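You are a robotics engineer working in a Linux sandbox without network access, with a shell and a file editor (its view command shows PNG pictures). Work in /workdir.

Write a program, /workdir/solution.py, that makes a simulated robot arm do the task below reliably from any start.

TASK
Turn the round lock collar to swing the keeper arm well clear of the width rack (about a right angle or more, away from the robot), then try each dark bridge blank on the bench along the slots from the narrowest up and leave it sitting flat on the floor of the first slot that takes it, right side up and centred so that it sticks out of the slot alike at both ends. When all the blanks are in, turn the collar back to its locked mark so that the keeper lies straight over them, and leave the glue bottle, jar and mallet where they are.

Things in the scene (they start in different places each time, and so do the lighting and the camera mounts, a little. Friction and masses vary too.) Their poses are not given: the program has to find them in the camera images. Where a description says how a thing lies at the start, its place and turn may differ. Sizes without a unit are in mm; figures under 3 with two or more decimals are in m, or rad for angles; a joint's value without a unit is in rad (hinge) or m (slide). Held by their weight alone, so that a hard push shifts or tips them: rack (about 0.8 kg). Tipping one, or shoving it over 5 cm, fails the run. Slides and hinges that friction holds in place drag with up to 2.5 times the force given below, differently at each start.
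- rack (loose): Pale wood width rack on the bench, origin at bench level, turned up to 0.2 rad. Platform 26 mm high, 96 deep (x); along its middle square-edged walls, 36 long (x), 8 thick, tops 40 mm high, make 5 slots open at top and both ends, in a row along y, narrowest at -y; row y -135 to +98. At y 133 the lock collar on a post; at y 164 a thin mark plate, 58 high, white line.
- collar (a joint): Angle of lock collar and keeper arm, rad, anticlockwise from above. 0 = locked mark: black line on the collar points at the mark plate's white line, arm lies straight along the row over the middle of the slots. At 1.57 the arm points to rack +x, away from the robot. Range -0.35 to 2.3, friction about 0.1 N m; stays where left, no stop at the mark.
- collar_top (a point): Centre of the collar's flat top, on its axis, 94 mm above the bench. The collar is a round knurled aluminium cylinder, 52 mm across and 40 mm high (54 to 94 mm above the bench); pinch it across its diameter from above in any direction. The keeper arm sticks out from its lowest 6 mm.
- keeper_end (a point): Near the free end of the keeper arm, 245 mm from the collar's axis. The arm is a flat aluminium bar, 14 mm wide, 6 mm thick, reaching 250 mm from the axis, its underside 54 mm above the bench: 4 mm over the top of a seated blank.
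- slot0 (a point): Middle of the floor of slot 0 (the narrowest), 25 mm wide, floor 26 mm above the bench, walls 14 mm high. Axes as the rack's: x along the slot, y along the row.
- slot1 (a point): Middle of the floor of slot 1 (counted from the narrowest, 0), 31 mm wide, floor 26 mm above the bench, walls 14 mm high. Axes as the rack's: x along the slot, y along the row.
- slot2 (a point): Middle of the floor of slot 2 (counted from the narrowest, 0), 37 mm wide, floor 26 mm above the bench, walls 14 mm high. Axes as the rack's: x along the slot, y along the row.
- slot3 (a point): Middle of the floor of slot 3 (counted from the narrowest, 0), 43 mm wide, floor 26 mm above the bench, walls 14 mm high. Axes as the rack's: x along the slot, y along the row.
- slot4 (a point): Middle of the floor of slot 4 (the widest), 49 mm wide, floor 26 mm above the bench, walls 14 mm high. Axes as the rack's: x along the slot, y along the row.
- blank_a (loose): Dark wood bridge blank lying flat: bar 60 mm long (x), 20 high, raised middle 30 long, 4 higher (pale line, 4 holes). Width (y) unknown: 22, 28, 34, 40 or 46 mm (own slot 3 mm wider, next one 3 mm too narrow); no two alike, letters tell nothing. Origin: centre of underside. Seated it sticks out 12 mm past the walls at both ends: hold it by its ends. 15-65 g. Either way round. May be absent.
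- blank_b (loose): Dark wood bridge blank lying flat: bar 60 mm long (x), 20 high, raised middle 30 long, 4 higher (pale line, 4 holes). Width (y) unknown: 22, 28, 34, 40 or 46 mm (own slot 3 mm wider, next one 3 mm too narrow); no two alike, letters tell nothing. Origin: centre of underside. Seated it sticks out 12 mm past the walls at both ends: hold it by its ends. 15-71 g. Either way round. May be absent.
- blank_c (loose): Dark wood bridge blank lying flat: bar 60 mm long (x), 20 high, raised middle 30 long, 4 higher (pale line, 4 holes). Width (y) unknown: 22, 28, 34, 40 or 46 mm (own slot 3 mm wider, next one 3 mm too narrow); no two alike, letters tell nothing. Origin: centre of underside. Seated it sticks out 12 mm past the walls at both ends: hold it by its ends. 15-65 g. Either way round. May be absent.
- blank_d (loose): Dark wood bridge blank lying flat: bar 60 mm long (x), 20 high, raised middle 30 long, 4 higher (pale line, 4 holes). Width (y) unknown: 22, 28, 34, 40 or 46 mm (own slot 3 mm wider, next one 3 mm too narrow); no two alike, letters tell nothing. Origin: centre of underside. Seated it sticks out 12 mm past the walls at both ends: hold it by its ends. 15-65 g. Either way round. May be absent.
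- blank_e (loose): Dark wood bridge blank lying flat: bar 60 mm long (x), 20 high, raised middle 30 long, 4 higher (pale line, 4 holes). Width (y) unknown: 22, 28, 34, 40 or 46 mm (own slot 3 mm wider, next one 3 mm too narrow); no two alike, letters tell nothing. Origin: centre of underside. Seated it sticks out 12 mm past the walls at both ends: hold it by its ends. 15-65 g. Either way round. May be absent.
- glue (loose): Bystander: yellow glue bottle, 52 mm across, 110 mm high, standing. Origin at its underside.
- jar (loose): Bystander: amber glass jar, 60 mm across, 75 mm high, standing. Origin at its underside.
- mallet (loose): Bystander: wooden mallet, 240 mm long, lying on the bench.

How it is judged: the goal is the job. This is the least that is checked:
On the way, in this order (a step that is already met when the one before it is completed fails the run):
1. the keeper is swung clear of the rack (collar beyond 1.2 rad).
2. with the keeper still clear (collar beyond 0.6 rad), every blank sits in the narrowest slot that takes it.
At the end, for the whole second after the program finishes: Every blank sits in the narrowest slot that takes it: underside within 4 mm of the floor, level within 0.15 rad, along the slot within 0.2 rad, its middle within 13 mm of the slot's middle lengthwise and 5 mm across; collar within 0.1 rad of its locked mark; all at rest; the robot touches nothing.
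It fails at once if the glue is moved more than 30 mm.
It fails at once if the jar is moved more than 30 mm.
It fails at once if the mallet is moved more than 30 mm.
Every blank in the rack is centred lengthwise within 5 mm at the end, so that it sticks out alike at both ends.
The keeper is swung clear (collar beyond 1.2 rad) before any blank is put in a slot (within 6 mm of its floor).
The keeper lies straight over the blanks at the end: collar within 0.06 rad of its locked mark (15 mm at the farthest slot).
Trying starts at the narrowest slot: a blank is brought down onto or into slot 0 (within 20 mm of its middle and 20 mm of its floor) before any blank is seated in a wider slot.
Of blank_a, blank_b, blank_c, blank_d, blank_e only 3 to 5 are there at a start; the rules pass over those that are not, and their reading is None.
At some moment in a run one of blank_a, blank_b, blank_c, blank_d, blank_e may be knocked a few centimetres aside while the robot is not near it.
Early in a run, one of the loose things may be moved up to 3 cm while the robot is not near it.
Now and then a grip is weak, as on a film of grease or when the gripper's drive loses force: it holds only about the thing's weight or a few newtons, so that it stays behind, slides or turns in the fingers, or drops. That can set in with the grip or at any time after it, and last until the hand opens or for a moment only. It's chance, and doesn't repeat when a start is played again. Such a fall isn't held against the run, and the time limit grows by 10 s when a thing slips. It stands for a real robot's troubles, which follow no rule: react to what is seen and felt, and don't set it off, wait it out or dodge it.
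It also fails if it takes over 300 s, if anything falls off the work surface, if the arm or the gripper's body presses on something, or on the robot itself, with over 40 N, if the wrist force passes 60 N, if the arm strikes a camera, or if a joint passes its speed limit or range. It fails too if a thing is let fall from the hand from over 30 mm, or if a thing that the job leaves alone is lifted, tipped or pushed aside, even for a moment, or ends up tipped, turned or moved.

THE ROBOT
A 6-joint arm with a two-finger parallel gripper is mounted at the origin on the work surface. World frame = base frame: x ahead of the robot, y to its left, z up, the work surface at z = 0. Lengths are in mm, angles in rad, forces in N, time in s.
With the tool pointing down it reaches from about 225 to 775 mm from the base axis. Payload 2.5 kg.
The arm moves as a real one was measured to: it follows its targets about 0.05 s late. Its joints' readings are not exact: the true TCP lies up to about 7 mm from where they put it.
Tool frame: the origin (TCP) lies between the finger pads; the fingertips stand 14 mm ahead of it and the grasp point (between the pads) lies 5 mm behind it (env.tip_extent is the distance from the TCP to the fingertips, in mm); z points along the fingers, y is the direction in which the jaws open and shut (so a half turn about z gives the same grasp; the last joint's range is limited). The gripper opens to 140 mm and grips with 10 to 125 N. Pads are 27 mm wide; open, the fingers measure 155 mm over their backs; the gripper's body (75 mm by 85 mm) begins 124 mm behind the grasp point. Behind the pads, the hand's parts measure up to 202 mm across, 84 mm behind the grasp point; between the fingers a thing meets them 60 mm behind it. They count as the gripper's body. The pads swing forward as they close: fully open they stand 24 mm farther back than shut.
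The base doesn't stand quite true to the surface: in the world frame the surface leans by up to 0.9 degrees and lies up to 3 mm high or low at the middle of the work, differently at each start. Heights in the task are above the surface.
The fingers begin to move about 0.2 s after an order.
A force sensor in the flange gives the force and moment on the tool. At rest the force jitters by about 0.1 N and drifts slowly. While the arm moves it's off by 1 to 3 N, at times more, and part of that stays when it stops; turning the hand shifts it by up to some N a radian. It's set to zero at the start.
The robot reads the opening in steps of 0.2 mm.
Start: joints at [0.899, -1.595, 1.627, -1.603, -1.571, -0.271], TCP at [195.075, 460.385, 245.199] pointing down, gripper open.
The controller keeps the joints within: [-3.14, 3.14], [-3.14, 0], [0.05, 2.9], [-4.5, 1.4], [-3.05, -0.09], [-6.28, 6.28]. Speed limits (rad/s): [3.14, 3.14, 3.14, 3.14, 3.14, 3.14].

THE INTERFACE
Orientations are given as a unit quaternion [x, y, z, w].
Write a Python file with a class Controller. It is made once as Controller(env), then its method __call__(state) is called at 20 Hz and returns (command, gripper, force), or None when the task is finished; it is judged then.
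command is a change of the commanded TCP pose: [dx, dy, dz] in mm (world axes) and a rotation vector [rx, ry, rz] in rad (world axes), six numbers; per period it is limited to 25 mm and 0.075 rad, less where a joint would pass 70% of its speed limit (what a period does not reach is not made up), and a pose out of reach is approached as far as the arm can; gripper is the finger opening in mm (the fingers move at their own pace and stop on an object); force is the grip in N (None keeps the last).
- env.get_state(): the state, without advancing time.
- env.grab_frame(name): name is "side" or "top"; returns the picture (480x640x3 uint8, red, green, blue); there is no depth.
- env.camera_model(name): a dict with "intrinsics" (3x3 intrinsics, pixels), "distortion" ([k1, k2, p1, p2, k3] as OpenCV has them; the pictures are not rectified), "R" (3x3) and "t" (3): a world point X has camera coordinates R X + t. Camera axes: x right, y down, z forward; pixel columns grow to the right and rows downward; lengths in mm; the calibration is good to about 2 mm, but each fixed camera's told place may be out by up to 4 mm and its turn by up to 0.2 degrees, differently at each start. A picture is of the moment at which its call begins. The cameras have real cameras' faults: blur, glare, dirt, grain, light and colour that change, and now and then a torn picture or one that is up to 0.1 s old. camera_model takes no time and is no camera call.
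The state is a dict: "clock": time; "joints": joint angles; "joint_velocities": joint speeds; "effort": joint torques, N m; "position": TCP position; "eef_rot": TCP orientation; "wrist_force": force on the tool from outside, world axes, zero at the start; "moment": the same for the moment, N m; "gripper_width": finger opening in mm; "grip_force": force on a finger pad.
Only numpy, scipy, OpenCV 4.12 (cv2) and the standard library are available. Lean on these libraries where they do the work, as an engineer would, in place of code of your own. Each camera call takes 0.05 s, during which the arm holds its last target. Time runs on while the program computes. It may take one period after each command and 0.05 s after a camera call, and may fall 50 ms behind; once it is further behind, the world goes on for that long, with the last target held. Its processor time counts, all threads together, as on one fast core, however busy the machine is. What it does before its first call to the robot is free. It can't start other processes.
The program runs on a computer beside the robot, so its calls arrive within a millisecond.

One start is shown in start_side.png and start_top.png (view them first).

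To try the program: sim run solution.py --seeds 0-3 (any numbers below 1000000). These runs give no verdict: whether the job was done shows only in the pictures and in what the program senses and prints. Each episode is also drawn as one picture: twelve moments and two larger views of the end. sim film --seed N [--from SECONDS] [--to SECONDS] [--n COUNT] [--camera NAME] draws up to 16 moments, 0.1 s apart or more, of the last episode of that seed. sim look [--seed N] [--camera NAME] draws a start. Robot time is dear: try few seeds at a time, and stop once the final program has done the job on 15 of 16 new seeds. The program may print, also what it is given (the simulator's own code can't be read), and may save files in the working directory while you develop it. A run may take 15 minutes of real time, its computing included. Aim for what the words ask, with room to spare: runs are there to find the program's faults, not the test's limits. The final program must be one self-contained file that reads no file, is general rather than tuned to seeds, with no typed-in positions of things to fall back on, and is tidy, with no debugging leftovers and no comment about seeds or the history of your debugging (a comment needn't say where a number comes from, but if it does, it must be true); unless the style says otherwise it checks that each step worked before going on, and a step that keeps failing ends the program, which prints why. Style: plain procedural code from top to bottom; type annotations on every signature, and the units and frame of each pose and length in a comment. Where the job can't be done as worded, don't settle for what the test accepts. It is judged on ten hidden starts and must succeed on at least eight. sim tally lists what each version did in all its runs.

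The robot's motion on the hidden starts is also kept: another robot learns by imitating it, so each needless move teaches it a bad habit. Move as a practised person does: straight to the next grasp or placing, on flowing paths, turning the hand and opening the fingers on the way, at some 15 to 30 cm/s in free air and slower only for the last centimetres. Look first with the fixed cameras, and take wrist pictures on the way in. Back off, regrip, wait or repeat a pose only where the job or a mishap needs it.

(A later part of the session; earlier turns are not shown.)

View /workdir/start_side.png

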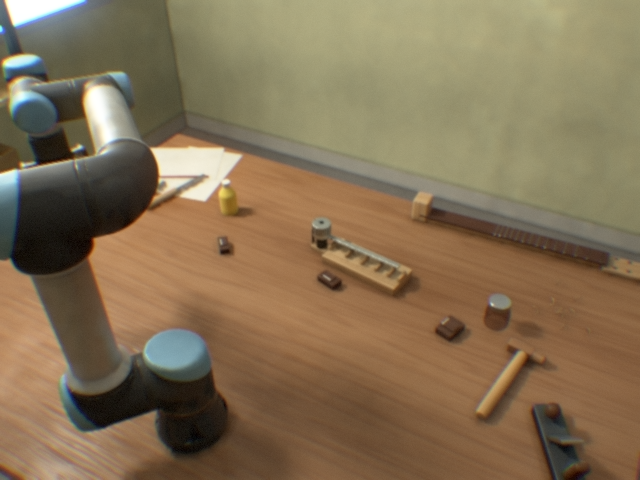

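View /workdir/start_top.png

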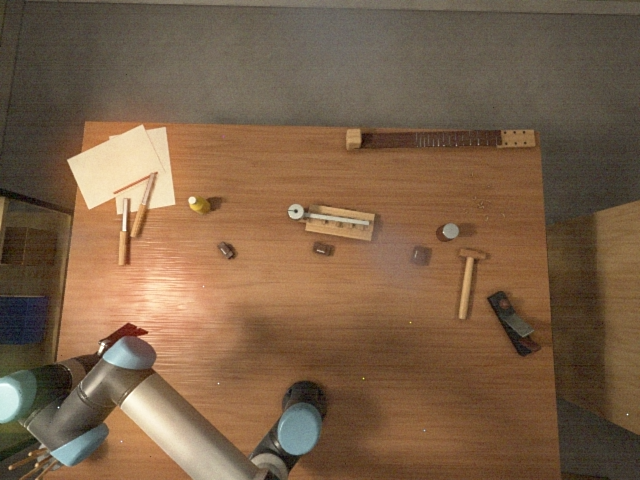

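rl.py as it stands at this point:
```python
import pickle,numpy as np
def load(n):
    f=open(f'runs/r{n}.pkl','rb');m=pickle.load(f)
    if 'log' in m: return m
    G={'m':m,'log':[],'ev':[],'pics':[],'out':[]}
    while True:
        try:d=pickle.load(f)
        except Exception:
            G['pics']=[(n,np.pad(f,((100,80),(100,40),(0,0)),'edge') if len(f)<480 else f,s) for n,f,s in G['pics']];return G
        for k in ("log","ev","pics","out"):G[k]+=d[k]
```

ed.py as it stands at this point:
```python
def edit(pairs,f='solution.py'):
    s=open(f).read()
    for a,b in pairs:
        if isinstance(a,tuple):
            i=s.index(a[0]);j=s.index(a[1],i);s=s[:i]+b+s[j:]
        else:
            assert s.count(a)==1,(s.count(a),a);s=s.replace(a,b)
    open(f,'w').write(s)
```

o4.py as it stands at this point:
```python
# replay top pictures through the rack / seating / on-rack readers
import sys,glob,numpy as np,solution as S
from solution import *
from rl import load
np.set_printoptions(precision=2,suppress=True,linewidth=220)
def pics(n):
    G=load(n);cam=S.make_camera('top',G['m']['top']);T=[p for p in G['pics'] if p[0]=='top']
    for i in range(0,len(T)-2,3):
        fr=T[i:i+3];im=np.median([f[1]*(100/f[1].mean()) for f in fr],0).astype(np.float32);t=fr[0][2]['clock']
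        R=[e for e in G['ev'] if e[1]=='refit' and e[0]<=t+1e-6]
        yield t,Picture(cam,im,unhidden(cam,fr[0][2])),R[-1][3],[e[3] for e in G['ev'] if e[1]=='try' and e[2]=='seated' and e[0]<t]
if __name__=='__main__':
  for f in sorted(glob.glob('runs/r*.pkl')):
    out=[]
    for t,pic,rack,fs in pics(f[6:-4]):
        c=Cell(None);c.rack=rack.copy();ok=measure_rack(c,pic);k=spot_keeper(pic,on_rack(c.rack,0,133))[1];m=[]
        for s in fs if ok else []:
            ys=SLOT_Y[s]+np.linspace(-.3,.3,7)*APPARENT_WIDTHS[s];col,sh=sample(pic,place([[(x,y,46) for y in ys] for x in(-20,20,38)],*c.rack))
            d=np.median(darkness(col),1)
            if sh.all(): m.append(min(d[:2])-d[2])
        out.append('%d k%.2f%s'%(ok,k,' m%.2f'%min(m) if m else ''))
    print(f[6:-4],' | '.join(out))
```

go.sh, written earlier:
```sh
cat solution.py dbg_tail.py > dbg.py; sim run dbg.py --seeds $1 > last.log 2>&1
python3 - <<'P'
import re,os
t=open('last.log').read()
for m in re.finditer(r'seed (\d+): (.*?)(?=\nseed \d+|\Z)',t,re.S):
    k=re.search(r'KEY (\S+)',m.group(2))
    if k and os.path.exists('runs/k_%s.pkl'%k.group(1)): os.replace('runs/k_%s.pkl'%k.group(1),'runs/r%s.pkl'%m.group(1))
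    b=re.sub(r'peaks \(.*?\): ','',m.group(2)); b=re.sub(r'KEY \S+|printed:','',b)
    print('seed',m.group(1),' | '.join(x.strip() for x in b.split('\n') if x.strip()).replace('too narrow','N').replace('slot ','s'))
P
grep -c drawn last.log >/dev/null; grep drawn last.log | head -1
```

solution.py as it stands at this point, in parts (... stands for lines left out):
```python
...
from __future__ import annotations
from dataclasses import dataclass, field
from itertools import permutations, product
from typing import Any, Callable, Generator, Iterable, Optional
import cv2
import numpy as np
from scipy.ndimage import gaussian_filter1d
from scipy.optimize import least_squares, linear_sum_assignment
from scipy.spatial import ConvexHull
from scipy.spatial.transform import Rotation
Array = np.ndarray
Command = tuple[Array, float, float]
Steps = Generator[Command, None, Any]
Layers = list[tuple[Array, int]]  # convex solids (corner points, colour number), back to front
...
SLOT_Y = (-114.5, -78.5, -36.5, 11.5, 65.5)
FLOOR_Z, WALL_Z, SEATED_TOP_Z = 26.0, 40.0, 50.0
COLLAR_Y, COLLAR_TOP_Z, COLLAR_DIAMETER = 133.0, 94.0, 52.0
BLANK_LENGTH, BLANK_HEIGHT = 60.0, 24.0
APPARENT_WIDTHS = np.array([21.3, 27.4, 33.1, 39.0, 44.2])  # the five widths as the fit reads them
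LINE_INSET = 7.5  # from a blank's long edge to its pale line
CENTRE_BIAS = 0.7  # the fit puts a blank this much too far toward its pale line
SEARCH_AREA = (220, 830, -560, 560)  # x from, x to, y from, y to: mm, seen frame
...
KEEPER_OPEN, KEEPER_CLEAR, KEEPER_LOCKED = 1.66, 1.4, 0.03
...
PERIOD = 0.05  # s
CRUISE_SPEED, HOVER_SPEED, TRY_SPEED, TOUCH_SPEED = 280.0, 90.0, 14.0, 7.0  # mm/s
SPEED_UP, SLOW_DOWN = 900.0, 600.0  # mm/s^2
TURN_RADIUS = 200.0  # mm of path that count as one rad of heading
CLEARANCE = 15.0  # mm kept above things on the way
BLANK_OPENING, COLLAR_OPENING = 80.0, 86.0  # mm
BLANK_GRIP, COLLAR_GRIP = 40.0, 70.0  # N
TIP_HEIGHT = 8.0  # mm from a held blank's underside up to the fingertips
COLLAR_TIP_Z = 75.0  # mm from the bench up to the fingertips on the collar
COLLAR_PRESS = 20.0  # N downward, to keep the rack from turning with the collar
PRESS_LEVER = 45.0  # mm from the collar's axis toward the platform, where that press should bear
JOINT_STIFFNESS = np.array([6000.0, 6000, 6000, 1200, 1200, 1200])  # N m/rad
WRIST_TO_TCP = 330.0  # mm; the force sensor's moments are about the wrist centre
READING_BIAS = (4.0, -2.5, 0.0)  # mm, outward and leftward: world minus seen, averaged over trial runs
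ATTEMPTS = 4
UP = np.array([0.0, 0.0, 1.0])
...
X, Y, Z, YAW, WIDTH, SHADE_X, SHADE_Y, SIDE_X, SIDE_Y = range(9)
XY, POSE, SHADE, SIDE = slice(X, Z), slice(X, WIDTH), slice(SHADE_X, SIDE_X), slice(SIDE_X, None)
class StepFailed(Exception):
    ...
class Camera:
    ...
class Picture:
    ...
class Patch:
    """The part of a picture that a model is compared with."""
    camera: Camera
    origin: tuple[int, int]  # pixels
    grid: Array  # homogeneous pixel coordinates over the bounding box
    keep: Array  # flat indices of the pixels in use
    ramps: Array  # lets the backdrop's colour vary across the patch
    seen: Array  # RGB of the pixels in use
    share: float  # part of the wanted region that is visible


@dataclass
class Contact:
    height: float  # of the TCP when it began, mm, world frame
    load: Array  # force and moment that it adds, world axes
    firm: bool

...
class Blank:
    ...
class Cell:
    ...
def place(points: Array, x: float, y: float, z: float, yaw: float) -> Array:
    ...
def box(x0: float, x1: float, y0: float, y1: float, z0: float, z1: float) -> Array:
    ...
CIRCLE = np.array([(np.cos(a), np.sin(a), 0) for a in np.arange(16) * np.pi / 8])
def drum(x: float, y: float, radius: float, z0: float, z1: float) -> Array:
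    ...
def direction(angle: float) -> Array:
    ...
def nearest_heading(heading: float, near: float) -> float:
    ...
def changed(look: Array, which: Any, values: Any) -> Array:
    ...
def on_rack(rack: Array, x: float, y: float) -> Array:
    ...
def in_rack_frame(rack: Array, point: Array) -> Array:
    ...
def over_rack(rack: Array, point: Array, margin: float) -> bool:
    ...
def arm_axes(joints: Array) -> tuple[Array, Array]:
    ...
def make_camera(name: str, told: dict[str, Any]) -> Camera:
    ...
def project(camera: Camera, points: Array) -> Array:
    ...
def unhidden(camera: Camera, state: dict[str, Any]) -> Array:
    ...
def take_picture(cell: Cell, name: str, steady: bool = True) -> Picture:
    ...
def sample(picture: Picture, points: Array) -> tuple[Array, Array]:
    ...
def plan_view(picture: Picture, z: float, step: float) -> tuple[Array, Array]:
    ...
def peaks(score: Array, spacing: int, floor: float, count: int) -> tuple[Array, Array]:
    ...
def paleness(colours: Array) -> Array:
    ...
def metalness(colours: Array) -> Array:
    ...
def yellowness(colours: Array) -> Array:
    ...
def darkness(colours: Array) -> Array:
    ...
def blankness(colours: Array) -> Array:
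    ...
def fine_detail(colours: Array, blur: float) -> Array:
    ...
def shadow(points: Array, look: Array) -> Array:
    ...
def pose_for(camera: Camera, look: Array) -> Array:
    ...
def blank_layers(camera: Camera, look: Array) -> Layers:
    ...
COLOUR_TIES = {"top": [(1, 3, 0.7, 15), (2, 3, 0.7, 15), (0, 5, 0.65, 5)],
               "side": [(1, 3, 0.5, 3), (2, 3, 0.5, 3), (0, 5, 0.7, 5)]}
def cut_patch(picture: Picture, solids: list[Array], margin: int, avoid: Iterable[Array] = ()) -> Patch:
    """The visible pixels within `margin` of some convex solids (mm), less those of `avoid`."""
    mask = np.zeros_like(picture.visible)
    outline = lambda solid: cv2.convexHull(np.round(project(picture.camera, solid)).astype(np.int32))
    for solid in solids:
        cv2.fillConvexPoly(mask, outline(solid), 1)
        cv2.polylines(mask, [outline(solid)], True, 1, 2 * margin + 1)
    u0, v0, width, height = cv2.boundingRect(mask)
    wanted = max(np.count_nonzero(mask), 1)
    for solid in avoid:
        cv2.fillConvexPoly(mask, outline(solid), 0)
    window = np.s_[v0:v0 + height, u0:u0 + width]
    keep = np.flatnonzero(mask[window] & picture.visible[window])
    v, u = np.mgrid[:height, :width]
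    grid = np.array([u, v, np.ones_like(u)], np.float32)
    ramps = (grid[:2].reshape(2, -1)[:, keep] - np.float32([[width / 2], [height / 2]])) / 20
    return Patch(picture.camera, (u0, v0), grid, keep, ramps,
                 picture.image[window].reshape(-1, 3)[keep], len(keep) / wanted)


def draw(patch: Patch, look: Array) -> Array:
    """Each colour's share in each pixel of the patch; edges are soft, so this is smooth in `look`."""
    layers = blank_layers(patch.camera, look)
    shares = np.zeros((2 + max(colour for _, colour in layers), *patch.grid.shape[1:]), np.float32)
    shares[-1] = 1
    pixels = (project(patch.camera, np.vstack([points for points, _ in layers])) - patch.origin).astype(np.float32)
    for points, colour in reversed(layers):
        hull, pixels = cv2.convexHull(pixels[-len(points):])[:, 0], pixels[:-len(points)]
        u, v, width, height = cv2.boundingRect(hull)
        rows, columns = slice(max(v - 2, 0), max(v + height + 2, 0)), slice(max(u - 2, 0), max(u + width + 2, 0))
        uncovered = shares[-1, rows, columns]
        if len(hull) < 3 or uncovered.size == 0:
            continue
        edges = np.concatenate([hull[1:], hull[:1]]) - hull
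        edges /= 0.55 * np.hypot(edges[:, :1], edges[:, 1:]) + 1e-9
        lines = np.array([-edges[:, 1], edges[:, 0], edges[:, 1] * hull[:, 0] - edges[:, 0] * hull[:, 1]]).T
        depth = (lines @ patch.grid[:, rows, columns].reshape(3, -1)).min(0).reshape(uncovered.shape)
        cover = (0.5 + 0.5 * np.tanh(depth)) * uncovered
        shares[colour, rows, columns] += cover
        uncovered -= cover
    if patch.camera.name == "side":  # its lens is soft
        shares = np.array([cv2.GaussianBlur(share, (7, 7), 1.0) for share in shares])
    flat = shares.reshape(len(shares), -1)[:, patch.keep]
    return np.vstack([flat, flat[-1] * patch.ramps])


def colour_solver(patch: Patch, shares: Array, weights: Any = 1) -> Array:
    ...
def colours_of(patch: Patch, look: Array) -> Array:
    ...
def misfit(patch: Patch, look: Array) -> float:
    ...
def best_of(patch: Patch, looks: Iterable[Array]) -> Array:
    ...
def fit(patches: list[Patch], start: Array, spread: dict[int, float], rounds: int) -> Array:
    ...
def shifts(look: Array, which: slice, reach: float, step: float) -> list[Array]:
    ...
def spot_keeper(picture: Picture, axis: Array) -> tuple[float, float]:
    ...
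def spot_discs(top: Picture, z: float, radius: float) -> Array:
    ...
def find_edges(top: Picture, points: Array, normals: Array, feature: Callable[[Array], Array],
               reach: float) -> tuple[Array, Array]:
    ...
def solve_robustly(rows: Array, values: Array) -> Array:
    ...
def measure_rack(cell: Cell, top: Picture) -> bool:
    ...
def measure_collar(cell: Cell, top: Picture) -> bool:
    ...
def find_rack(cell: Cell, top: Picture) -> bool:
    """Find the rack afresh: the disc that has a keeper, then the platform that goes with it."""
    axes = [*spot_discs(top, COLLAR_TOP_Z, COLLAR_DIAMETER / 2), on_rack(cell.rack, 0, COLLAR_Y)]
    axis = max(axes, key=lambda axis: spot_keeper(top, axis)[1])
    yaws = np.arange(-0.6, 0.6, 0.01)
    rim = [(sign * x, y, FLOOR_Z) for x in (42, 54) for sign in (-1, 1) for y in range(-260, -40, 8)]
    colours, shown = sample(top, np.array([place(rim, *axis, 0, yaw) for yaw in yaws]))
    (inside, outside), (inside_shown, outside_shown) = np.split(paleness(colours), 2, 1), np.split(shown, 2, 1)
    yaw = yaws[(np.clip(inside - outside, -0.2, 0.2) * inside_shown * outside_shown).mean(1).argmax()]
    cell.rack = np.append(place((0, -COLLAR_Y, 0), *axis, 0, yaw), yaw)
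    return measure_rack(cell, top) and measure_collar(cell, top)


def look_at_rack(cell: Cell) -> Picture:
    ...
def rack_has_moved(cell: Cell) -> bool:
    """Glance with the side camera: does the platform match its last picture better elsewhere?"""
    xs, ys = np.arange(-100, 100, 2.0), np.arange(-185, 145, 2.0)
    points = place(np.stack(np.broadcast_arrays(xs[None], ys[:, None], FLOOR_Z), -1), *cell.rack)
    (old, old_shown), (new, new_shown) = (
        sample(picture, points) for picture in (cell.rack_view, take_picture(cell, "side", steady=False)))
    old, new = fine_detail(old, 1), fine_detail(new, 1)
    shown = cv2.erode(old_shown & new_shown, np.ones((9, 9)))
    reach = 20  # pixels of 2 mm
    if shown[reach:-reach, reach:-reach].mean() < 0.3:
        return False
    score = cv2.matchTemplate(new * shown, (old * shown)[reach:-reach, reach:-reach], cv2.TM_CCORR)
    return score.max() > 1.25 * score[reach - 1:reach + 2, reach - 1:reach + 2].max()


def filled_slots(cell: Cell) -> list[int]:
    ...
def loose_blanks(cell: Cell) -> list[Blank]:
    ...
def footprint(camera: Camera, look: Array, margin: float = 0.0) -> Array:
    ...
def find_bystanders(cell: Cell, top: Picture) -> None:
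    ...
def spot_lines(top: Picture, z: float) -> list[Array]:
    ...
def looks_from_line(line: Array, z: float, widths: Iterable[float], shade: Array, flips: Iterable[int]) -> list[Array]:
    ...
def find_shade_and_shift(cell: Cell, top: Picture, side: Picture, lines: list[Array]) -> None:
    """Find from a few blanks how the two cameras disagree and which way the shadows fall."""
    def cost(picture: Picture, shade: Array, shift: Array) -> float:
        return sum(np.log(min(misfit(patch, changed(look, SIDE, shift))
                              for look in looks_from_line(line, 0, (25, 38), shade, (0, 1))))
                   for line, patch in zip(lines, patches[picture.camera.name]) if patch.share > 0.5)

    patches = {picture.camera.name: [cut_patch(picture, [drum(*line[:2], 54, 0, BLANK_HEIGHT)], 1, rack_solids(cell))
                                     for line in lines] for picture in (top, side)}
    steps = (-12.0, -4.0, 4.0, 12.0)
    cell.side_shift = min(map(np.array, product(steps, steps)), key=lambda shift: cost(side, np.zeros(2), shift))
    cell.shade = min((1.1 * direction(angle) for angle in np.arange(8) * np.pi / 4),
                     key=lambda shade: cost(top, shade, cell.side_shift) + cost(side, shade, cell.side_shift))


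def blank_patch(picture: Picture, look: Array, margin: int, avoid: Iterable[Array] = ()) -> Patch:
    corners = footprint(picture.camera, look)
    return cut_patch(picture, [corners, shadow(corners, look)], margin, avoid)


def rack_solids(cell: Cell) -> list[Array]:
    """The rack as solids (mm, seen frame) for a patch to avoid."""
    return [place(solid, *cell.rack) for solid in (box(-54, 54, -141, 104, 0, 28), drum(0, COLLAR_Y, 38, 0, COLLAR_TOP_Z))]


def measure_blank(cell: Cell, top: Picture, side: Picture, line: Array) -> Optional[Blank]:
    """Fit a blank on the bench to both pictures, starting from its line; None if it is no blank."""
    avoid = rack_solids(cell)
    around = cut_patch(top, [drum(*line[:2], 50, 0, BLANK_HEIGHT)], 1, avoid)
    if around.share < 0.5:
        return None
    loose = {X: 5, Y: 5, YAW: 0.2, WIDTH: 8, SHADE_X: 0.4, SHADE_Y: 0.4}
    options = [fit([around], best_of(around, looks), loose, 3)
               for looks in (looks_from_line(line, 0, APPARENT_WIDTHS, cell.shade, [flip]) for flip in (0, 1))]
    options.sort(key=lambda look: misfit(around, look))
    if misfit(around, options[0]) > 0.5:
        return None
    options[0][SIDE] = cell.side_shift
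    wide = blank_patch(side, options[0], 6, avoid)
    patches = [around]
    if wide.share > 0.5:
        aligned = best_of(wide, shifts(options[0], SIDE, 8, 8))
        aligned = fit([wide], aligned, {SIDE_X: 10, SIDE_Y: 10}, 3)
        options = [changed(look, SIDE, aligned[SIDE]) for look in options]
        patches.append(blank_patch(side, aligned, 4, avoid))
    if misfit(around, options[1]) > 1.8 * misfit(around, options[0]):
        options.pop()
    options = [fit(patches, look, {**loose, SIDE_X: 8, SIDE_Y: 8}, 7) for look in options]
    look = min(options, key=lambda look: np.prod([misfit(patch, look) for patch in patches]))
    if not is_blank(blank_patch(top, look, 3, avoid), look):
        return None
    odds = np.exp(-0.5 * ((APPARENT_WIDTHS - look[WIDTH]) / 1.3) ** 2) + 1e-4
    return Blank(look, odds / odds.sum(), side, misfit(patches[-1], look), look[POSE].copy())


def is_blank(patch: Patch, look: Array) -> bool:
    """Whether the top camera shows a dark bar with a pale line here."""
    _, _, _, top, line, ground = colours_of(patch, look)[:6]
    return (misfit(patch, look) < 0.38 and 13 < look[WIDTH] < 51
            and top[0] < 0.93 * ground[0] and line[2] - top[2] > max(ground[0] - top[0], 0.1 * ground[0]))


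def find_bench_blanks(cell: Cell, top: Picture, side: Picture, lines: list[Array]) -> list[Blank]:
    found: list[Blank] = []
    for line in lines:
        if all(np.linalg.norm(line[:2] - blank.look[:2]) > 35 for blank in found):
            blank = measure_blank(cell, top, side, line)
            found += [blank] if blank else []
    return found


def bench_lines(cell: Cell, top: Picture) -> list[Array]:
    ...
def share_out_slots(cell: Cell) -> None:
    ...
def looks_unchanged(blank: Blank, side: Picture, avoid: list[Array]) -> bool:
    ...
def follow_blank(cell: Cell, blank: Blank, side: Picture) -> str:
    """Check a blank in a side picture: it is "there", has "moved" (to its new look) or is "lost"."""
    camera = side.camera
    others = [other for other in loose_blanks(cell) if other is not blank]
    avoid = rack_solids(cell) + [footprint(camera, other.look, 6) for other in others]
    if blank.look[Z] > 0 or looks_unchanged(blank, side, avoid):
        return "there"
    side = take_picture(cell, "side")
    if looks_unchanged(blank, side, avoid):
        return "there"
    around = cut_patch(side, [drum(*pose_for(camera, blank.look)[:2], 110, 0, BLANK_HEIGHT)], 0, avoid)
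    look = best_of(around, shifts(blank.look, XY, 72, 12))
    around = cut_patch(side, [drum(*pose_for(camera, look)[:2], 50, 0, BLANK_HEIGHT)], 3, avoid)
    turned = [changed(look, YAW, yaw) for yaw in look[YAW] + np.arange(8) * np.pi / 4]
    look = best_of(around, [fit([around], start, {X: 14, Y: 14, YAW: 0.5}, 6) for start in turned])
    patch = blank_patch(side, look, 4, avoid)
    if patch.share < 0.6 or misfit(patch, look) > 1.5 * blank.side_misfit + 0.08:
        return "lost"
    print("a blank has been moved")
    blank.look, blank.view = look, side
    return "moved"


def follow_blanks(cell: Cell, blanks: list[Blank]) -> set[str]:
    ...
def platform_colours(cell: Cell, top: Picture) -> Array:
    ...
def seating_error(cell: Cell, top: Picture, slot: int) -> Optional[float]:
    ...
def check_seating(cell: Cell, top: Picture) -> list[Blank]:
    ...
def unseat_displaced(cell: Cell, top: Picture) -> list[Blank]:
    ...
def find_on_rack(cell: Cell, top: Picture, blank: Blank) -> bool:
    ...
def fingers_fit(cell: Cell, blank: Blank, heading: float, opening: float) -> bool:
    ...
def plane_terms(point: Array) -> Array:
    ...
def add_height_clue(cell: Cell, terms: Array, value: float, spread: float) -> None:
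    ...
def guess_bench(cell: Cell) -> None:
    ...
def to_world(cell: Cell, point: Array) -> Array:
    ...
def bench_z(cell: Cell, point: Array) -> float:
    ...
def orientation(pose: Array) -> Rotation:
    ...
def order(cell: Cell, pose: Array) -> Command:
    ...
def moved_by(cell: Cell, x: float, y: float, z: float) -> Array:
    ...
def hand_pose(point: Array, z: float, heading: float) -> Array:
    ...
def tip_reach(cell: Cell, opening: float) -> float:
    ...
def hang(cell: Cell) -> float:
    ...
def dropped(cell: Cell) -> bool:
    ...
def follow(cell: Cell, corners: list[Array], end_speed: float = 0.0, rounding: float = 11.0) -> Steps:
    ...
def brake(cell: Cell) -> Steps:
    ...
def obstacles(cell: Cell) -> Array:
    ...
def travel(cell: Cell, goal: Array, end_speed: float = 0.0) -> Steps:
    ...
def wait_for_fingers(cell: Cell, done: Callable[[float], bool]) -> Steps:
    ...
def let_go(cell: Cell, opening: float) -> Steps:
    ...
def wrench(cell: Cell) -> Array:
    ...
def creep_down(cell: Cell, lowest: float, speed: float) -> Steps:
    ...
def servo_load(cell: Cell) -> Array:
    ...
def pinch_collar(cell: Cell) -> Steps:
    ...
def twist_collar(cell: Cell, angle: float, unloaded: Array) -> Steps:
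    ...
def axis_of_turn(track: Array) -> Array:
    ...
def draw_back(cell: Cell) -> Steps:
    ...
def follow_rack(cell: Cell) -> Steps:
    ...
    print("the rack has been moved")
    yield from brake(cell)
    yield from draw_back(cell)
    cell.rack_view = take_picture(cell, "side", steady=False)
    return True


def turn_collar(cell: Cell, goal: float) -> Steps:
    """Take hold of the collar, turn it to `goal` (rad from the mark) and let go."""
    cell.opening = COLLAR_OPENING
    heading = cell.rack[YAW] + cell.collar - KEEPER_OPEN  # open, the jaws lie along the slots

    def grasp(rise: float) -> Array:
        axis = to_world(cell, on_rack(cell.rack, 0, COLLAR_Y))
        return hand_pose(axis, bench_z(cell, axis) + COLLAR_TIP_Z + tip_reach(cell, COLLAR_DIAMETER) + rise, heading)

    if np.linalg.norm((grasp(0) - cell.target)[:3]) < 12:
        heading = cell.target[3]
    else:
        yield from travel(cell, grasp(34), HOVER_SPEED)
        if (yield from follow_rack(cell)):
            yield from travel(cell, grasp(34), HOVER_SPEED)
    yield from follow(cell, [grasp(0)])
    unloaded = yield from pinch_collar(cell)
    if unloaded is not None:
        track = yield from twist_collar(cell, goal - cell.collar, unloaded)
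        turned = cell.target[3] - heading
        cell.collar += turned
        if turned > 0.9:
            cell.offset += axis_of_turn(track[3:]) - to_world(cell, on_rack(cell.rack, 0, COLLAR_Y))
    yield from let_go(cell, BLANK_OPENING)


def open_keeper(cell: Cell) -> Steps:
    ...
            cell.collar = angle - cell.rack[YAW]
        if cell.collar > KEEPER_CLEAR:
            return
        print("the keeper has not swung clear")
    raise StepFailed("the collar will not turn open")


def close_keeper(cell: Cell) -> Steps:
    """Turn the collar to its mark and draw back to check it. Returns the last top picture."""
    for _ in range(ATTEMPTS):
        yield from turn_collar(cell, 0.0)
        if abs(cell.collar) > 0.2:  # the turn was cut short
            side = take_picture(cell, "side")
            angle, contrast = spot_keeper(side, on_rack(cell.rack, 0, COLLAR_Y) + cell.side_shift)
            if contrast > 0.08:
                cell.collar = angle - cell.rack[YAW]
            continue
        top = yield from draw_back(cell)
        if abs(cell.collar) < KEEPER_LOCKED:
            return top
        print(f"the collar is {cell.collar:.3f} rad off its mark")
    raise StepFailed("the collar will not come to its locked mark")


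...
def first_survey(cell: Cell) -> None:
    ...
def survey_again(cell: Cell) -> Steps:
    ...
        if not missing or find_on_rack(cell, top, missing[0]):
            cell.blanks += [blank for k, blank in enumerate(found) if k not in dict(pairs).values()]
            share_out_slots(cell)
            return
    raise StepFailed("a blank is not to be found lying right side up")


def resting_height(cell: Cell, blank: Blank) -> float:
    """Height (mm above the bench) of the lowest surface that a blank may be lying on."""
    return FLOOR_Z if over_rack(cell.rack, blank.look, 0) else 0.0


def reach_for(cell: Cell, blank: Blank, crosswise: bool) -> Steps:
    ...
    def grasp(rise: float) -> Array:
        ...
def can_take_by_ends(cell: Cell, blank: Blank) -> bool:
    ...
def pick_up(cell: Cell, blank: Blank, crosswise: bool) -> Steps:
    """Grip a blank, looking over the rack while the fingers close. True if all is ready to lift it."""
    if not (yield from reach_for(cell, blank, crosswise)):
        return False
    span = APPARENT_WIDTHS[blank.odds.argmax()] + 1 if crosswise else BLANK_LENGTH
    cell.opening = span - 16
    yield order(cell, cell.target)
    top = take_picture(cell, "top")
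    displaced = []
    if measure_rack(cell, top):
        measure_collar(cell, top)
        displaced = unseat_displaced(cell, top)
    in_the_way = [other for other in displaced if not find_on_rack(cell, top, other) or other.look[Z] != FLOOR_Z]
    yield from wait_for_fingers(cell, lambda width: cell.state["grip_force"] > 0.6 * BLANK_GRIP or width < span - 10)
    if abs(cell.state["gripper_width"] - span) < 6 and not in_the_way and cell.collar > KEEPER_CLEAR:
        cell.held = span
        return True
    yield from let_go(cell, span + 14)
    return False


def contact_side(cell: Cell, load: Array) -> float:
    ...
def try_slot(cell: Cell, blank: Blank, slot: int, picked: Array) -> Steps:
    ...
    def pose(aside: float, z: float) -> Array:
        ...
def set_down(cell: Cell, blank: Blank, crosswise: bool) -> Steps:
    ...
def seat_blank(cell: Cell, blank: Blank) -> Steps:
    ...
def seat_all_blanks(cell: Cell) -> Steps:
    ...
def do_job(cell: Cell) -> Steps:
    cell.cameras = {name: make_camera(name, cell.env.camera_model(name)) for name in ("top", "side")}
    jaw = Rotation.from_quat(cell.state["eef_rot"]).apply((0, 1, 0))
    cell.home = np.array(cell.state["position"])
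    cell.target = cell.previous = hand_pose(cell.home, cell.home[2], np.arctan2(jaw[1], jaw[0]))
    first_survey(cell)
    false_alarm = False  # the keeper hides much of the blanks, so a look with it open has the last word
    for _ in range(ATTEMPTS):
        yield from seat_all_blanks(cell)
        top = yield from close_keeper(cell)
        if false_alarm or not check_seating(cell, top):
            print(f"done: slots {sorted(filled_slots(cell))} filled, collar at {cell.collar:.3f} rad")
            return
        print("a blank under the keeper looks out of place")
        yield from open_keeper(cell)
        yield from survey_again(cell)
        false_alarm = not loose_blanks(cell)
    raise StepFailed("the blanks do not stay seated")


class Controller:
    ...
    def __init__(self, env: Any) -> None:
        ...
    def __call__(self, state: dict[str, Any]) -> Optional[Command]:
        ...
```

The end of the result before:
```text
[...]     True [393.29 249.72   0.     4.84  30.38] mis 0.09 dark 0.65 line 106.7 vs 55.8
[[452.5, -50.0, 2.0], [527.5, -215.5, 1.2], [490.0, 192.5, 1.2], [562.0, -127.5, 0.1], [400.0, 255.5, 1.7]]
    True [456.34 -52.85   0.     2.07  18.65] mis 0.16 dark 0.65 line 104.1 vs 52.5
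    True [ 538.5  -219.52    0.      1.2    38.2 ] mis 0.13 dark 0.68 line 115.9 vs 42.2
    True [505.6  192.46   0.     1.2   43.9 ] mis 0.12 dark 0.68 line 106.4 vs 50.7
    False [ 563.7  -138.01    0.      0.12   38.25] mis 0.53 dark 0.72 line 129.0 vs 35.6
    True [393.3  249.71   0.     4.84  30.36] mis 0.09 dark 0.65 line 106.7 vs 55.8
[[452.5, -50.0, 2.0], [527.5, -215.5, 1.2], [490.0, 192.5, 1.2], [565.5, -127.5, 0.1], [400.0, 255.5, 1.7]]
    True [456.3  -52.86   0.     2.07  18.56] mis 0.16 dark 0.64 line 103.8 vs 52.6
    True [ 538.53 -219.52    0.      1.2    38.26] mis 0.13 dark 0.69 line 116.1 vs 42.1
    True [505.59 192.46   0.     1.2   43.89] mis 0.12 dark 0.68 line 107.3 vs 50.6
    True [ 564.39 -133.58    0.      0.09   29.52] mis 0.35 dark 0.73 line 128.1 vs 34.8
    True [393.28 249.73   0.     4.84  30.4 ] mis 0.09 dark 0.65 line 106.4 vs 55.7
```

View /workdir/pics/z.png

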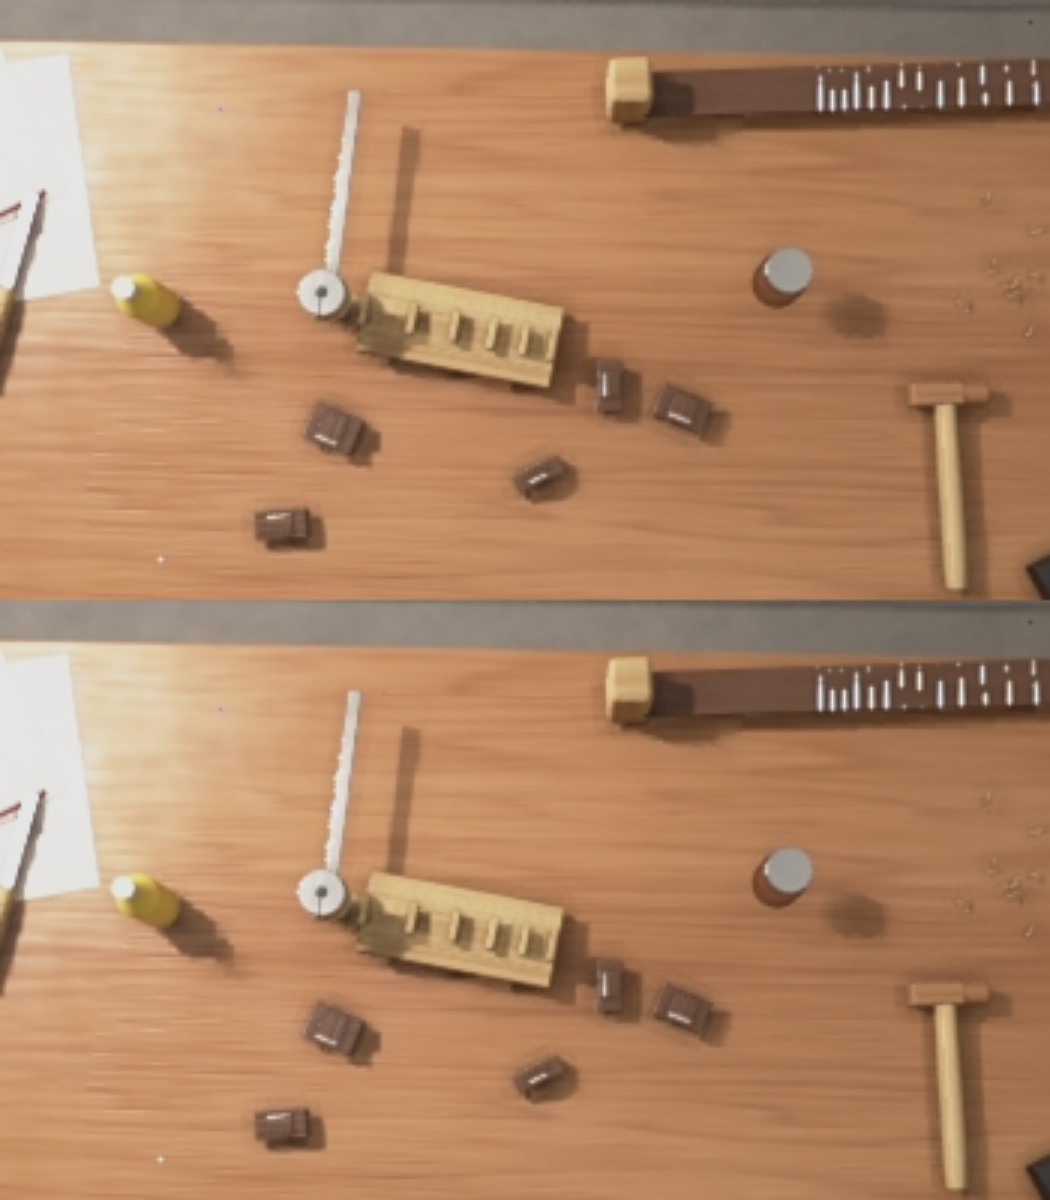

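```bash
cd /workdir && export OMP_NUM_THREADS=1 OPENBLAS_NUM_THREADS=1; cat > o11.py <<'E'
import sys,glob,time,numpy as np,solution as S
from solution import *
from rl import load
np.set_printoptions(precision=2,suppress=True,linewidth=220)
ib=S.is_blank;cur=[]
def f(p,l):
    _,_,_,tp,ln,g=colours_of(p,l)[:6];r=ib(p,l);cur.append((r,l,misfit(p,l),tp[0]/g[0],(ln[2]-tp[2])/g[0]));return r
S.is_blank=f;W=[];M=[];TT=[]
for fn in sorted(glob.glob('runs/r*.pkl')):
    G=load(fn[6:-4]);c=Cell(None);c.cameras={n:make_camera(n,G['m'][n]) for n in('top','side')}
    def PP(n,t):
        T=[p for p in G['pics'] if p[0]==n and abs(p[2]['clock']-t)<.02]
        return [Picture(c.cameras[n],np.median([f[1]*(100/f[1].mean()) for f in T[i:i+3]],0).astype(np.float32),unhidden(c.cameras[n],T[i][2])) for i in range(0,len(T)-2,3)]
    truth=[(e[4][:2],e[3]) for e in G['ev'] if e[1]=='try' and e[2]=='seated']
    ts=[0]+sorted({p[2]['clock'] for p in G['pics'] if p[0]=='top' and p[2]['position'][2]>230 and p[2]['clock']>1})[:2]
    for t in ts:
      for top,side in zip(PP('top',t),PP('side',t)):
        t0=time.process_time();find_rack(c,top);L=bench_lines(c,top);cur.clear()
        if t==0: find_shade_and_shift(c,top,side,L[:3])
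        b=find_bench_blanks(c,top,side,L);TT.append(time.process_time()-t0)
        if t==0: c.side_shift=np.median([x.look[SIDE] for x in b],0)
        s=''
        for r,l,m,d,ln in cur:
            k=[sl for p,sl in truth if np.linalg.norm(p-l[:2])<12]
            if r: M.append(m)
            if r and k: W.append((k[0],l[4]-APPARENT_WIDTHS[k[0]]))
            if not r or m>.22 or (k and abs(l[4]-APPARENT_WIDTHS[k[0]])>2.8): s+=' [%s %s w%.0f %s m%.2f d%.2f l%.2f]'%('ok' if r else 'NO',l[:2].round(),l[4],k[:1],m,d,ln)
        print(fn[6:-4],'%.0f'%t,len(L),len(b),s)
W=np.array(W);print([(W[W[:,0]==k,1].mean().round(1),W[W[:,0]==k,1].std().round(1)) for k in range(5)],np.percentile(M,[50,90,100]),np.mean(TT))
E
python3 o11.py
```

```text
10 0 3 3 
11 0 5 5  [ok [ 415. -356.] w37 [] m0.22 d0.75 l0.61] [ok [ 426. -181.] w30 [2] m0.12 d0.77 l0.65]
12 0 4 4 
12 40 1 1 
13 0 3 3 
14 0 6 3  [NO [608. 366.] w8 [] m0.26 d1.18 l0.26] [NO [649. 387.] w23 [] m0.42 d1.24 l-0.04]
15 0 3 3  [ok [ 575. -297.] w16 [0] m0.12 d0.72 l0.84]
16 0 5 5  [ok [ 499. -384.] w17 [0] m0.23 d0.73 l0.86]
17 0 4 4  [ok [ 507. -317.] w34 [2] m0.28 d0.82 l1.01]
17 54 0 0 
17 67 1 1 
18 0 5 5  [ok [ 565. -133.] w29 [1] m0.36 d0.74 l1.01]
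18 13 5 4  [NO [ 562. -141.] w44 [1] m0.59 d0.73 l1.00]
18 13 5 5  [ok [ 564. -134.] w29 [1] m0.35 d0.73 l1.00]
18 13 5 4  [NO [ 564. -138.] w38 [1] m0.53 d0.72 l1.02]
18 13 5 5  [ok [ 564. -134.] w30 [1] m0.35 d0.73 l1.00]
19 0 4 4 
19 34 2 2 
20 0 6 5 
21 0 3 3 
22 0 6 5  [ok [551. 248.] w18 [0] m0.14 d0.72 l0.94]
22 23 4 4  [ok [464. 165.] w44 [3] m0.16 d0.65 l0.91]
22 38 6 4  [NO [389. 343.] w8 [] m0.46 d1.10 l-0.10] [NO [357. 336.] w36 [] m0.37 d1.05 l0.17]
23 0 5 5 
23 38 2 2 
24 0 5 5 
25 0 3 3 
26 0 4 4 
27 0 3 3 
5 0 5 5 
5 45 0 0 
7 0 4 4 
[(np.float64(-2.0), np.float64(1.5)), (np.float64(0.3), np.float64(1.2)), (np.float64(-0.9), np.float64(1.3)), (np.float64(-0.1), np.float64(1.7)), (np.float64(0.0), np.float64(1.0))] [0.12 0.19 0.36] 1.2515300634062503
```

```bash
cd /workdir && export OMP_NUM_THREADS=1 OPENBLAS_NUM_THREADS=1; cp solution.py old/sol_before_cast.py; cat > e2.py <<'E'
from ed import edit
edit([
("    share: float  # part of the wanted region that is visible\n","    share: float  # part of the wanted region that is visible\n    beside: list[Array]  # solids that are left out but may cast shadows in: mm, seen frame\n"),
("    for solid in avoid:\n        cv2.fillConvexPoly(mask, outline(solid), 0)\n","    for solid in avoid:\n        cv2.fillConvexPoly(mask, outline(solid), 0)\n        cv2.polylines(mask, [outline(solid)], True, 0, 4)\n"),
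("len(keep) / wanted)","len(keep) / wanted, list(avoid))"),
("    layers = blank_layers(patch.camera, look)\n","    layers = [(shadow(solid, look), 0) for solid in patch.beside] + blank_layers(patch.camera, look)\n"),
(("def rack_solids(","def measure_blank("),'''def rack_solids(cell: Cell, camera: Camera) -> list[Array]:
    """The platform and the collar as this camera sees them (mm, seen frame)."""
    pose = cell.rack + (*cell.side_shift, 0, 0) if camera.name == "side" else cell.rack
    solids = box(-48, 48, -135, 98, 0, FLOOR_Z), drum(0, COLLAR_Y, COLLAR_DIAMETER / 2, 0, COLLAR_TOP_Z)
    return [place(solid, *pose) for solid in solids]


'''),
("1, rack_solids(cell))","1, rack_solids(cell, picture.camera))"),
("    avoid = rack_solids(cell)\n    around = cut_patch(top, [drum(*line[:2], 50, 0, BLANK_HEIGHT)], 1, avoid)","    top_avoid, side_avoid = rack_solids(cell, top.camera), rack_solids(cell, side.camera)\n    around = cut_patch(top, [drum(*line[:2], 50, 0, BLANK_HEIGHT)], 1, top_avoid)"),
("options[0], 6, avoid)","options[0], 6, side_avoid)"),("aligned, 4, avoid)","aligned, 4, side_avoid)"),("look, 3, avoid), look)","look, 3, top_avoid), look)"),
("rack_solids(cell) + [footprint(camera, other.look, 6) for other in others]","rack_solids(cell, camera) + [footprint(camera, other.look) for other in others]"),
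])
E
python3 e2.py; python3 o11.py
```

```text
10 0 3 3 
11 0 5 5  [ok [ 415. -356.] w37 [] m0.22 d0.75 l0.61] [ok [ 426. -181.] w30 [2] m0.12 d0.77 l0.65]
12 0 4 4 
12 40 1 1 
13 0 3 3 
14 0 6 3  [NO [608. 366.] w8 [] m0.26 d1.18 l0.26] [NO [649. 387.] w23 [] m0.42 d1.24 l-0.04]
15 0 3 3  [ok [ 575. -297.] w16 [0] m0.12 d0.72 l0.84]
16 0 5 5  [ok [ 499. -384.] w17 [0] m0.23 d0.73 l0.86]
17 0 4 4  [ok [ 507. -317.] w34 [2] m0.28 d0.82 l1.01]
17 54 0 0 
17 67 1 1 
18 0 5 5  [ok [ 565. -134.] w31 [1] m0.33 d0.73 l1.02]
18 13 5 5  [ok [ 565. -133.] w30 [1] m0.34 d0.73 l1.05]
18 13 5 5  [ok [ 565. -133.] w29 [1] m0.34 d0.73 l1.04]
18 13 5 5  [ok [ 565. -133.] w29 [1] m0.34 d0.73 l1.05]
18 13 5 5  [ok [ 565. -133.] w29 [1] m0.34 d0.73 l1.04]
19 0 4 4 
19 34 2 2 
20 0 6 5 
21 0 3 3 
22 0 6 5  [ok [551. 248.] w18 [0] m0.14 d0.72 l0.94]
22 23 4 4  [ok [464. 165.] w44 [3] m0.16 d0.65 l0.91]
22 38 6 4  [NO [389. 343.] w8 [] m0.46 d1.10 l-0.10] [NO [357. 336.] w36 [] m0.37 d1.05 l0.17]
23 0 5 5 
23 38 2 2 
24 0 5 5 
25 0 3 3 
26 0 4 4 
27 0 3 3 
5 0 5 5 
5 45 0 0 
7 0 4 4 
[(np.float64(-2.0), np.float64(1.5)), (np.float64(0.7), np.float64(1.4)), (np.float64(-0.9), np.float64(1.3)), (np.float64(-0.1), np.float64(1.7)), (np.float64(0.1), np.float64(1.0))] [0.13 0.19 0.34] 1.2871213689374996
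```

```bash
cd /workdir && export OMP_NUM_THREADS=1 OPENBLAS_NUM_THREADS=1; cat > e3.py <<'E'
from ed import edit
edit([
("    if misfit(around, options[0]) > 0.5:","    if misfit(around, options[0]) > 0.65:"),
(('    _, _, _, top, line, ground = colours_of','def find_bench_blanks'),'''    _, _, _, top, line, ground = colours_of(patch, look)[:6]
    darker, paler = 1 - top[0] / ground[0], (line[2] - top[2]) / ground[0]
    limit = 0.6 if paler > 0.45 else 0.38  # a bright line makes up for a poor fit
    return misfit(patch, look) < limit and 13 < look[WIDTH] < 51 and darker > 0.07 and paler > max(darker, 0.1)


'''),
("score.max() > 1.25 * score","score.max() > 1.12 * score"),
('''    cell.rack = np.append(place((0, -COLLAR_Y, 0), *axis, 0, yaw), yaw)
    return measure_rack(cell, top) and measure_collar(cell, top)
''','''    before, cell.rack = cell.rack, np.append(place((0, -COLLAR_Y, 0), *axis, 0, yaw), yaw)
    if measure_rack(cell, top) and measure_collar(cell, top):
        return True
    cell.rack = before
    return False
'''),
("    if measure_rack(cell, top):\n        measure_collar","    if measure_rack(cell, top) or find_rack(cell, top):\n        measure_collar"),
(("def turn_collar(","def close_keeper("),'''def reach_for_collar(cell: Cell) -> Steps:
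    """Bring the open fingers down round the collar, watching for the rack to have been moved."""
    def grasp(rise: float) -> Array:
        axis = to_world(cell, on_rack(cell.rack, 0, COLLAR_Y))
        z = bench_z(cell, axis) + COLLAR_TIP_Z + tip_reach(cell, COLLAR_DIAMETER) + rise
        return hand_pose(axis, z, cell.rack[YAW] + cell.collar - KEEPER_OPEN)  # open, the jaws lie along the slots

    cell.opening = COLLAR_OPENING
    if np.linalg.norm((grasp(0) - cell.target)[:3]) < 12:  # only a new grip is needed
        yield from follow(cell, [changed(grasp(0), 3, cell.target[3])])
        return
    for _ in range(ATTEMPTS):
        yield from travel(cell, grasp(34), HOVER_SPEED)
        if not (yield from follow_rack(cell)):
            yield from follow(cell, [grasp(0)])
            if not (yield from follow_rack(cell)):
                return
    raise StepFailed("the rack does not stay put")


def turn_collar(cell: Cell, goal: float) -> Steps:
    """Take hold of the collar, turn it to `goal` (rad from the mark) and let go.

    Returns the world x, y (mm) of its axis if the hand has opened it far enough to feel that out.
    """
    yield from reach_for_collar(cell)
    heading = cell.target[3]
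    unloaded = yield from pinch_collar(cell)
    track = None if unloaded is None else (yield from twist_collar(cell, goal - cell.collar, unloaded))
    turned = cell.target[3] - heading
    cell.collar += turned
    yield from let_go(cell, BLANK_OPENING)
    return axis_of_turn(track[3:]) if turned > 0.9 else None


def glance_at_keeper(cell: Cell) -> Optional[float]:
    """The collar's angle (rad from the mark) as the side camera gives it, roughly; None if it is hidden."""
    side = take_picture(cell, "side", steady=False)
    angle, contrast = spot_keeper(side, on_rack(cell.rack, 0, COLLAR_Y) + cell.side_shift)
    return angle - cell.rack[YAW] if contrast > 0.08 else None


def open_keeper(cell: Cell) -> Steps:
    """Swing the keeper clear, going by the side camera for whether it has followed the hand."""
    for _ in range(ATTEMPTS):
        axis = yield from turn_collar(cell, KEEPER_OPEN)
        yield from follow_rack(cell)
        if axis is not None:
            cell.offset += axis - to_world(cell, on_rack(cell.rack, 0, COLLAR_Y))
        angle = glance_at_keeper(cell)
        if angle is not None and angle < KEEPER_CLEAR:
            cell.collar = angle
        if cell.collar > KEEPER_CLEAR:
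            return
        print("the keeper has not swung clear")
    raise StepFailed("the collar will not turn open")


'''),
('''            side = take_picture(cell, "side")
            angle, contrast = spot_keeper(side, on_rack(cell.rack, 0, COLLAR_Y) + cell.side_shift)
            if contrast > 0.08:
                cell.collar = angle - cell.rack[YAW]
''','''            cell.collar = glance_at_keeper(cell) or cell.collar
'''),
("        if false_alarm or not check_seating(cell, top):","        if false_alarm or not (check_seating(cell, top) or blank_left_over(cell, top)):"),
('print("a blank under the keeper looks out of place")','print("a blank seems to be out of place")'),
("def resting_height(",'''def blank_left_over(cell: Cell, top: Picture) -> bool:
    """Whether a blank still shows on the bench."""
    lines = bench_lines(cell, top) if len(cell.blanks) < len(SLOT_Y) else []
    return bool(lines and find_bench_blanks(cell, top, take_picture(cell, "side"), lines))


def resting_height('''),
])
E
python3 e3.py; cat > o12.py <<'E'
import glob,time,numpy as np
from solution import *
from o4 import pics
for f in sorted(glob.glob('runs/r*.pkl')):
    for t,pic,rack,fs in pics(f[6:-4]):
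        c=Cell(None);c.rack=rack.copy()
        if not measure_rack(c,pic): t0=time.process_time();print(f,'%.0f'%t,find_rack(c,pic),c.rack-rack,'%.2f'%(time.process_time()-t0))
E
python3 o12.py; bash go.sh 27-35
```

```text
runs/r5.pkl 53 False [0. 0. 0. 0.] 0.08
seed 27 ran (37.2 s, 0.6 s of it while the program computed) | {'wrist_N': 21.6, 'joint_speed': 0.4} | 0.0 3 blanks on the bench | 7.3 the rack has been moved | 16.6 s0: seated | 23.7 s1: seated | 28.9 s2: seated | 35.8 done: slots [0, 1, 2] filled, collar at -0.009 rad
seed 28 ran (50.34 s, 0.94 s of it while the program computed) | {'wrist_N': 21.05, 'joint_speed': 0.39} | 0.0 5 blanks on the bench | 15.2 s0: seated | 22.8 s1: seated | 28.8 s2: seated | 35.3 s3: seated | 42.2 s4: seated | 48.9 done: slots [0, 1, 2, 3, 4] filled, collar at -0.004 rad
seed 29 ran (79.78 s, 1.07 s of it while the program computed) | {'wrist_N': 21.87, 'joint_speed': 0.39} | 0.0 3 blanks on the bench | 14.3 s0: slipped | 30.3 s0: seated | 34.0 s1: slipped | 45.7 s1: N | 47.8 s2: seated | 53.3 s1: N | 55.6 s3: seated | 62.4 a blank seems to be out of place | 78.3 done: slots [0, 2, 3] filled, collar at 0.002 rad
seed 30 ran (51.16 s, 0.76 s of it while the program computed) | {'wrist_N': 21.19, 'joint_speed': 0.39} | 0.0 4 blanks on the bench | 7.7 a blank has been moved | 17.5 s0: N | 19.2 s1: seated | 24.0 s0: N | 26.3 s2: seated | 32.0 s0: N | 34.5 s3: seated | 40.1 s0: N | 43.0 s4: seated | 49.7 done: slots [1, 2, 3, 4] filled, collar at -0.003 rad
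seed 31 ran (81.25 s, 0.75 s of it while the program computed) | {'wrist_N': 21.65, 'joint_speed': 0.4} | 0.0 5 blanks on the bench | 15.3 s0: seated | 22.3 s1: seated | 27.6 s2: seated | 34.9 s3: seated | 39.9 s4: slipped | 46.6 the blank in s1 is not where it should be | 66.8 s1: seated | 73.2 s4: seated | 79.8 done: slots [0, 1, 2, 3, 4] filled, collar at -0.008 rad
seed 32 stopped at 53.23 s: the force at the wrist passed 60 N (53.23 s, 0.92 s of it while the program computed) | {'wrist_N': 60.14, 'joint_speed': 0.39} | 0.0 3 blanks on the bench | 14.3 s0: seated | 20.0 s1: seated | 25.9 s2: N | 27.1 s3: N | 29.6 s4: seated | 36.3 a blank seems to be out of place | 44.3 the blank in s1 is not where it should be | 48.8 a blank has been moved
seed 33 ran (43.83 s, 0.38 s of it while the program computed) | {'wrist_N': 20.77, 'joint_speed': 0.39} | 0.0 4 blanks on the bench | 14.8 s0: seated | 22.3 s1: seated | 27.9 s2: seated | 35.6 s3: seated | 42.4 done: slots [0, 1, 2, 3] filled, collar at 0.001 rad
seed 34 ran (50.12 s, 0.57 s of it while the program computed) | {'wrist_N': 21.33, 'joint_speed': 0.41} | 0.0 5 blanks on the bench | 3.3 the rack has been moved | 17.7 s0: seated | 22.6 s1: seated | 29.4 s2: seated | 34.5 s3: seated | 42.0 s4: seated | 48.7 done: slots [0, 1, 2, 3, 4] filled, collar at -0.008 rad
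seed 35 ran (49.02 s, 1.02 s of it while the program computed) | {'wrist_N': 21.42, 'joint_speed': 0.4} | 0.0 3 blanks on the bench | 7.9 a blank has been moved | 15.2 s0: seated | 21.5 s1: seated | 26.4 s2: slipped | 40.7 s2: seated | 47.6 done: slots [0, 1, 2] filled, collar at -0.007 rad
seed 27 drawn, picture: /workdir/pics/film_85_27.png
```

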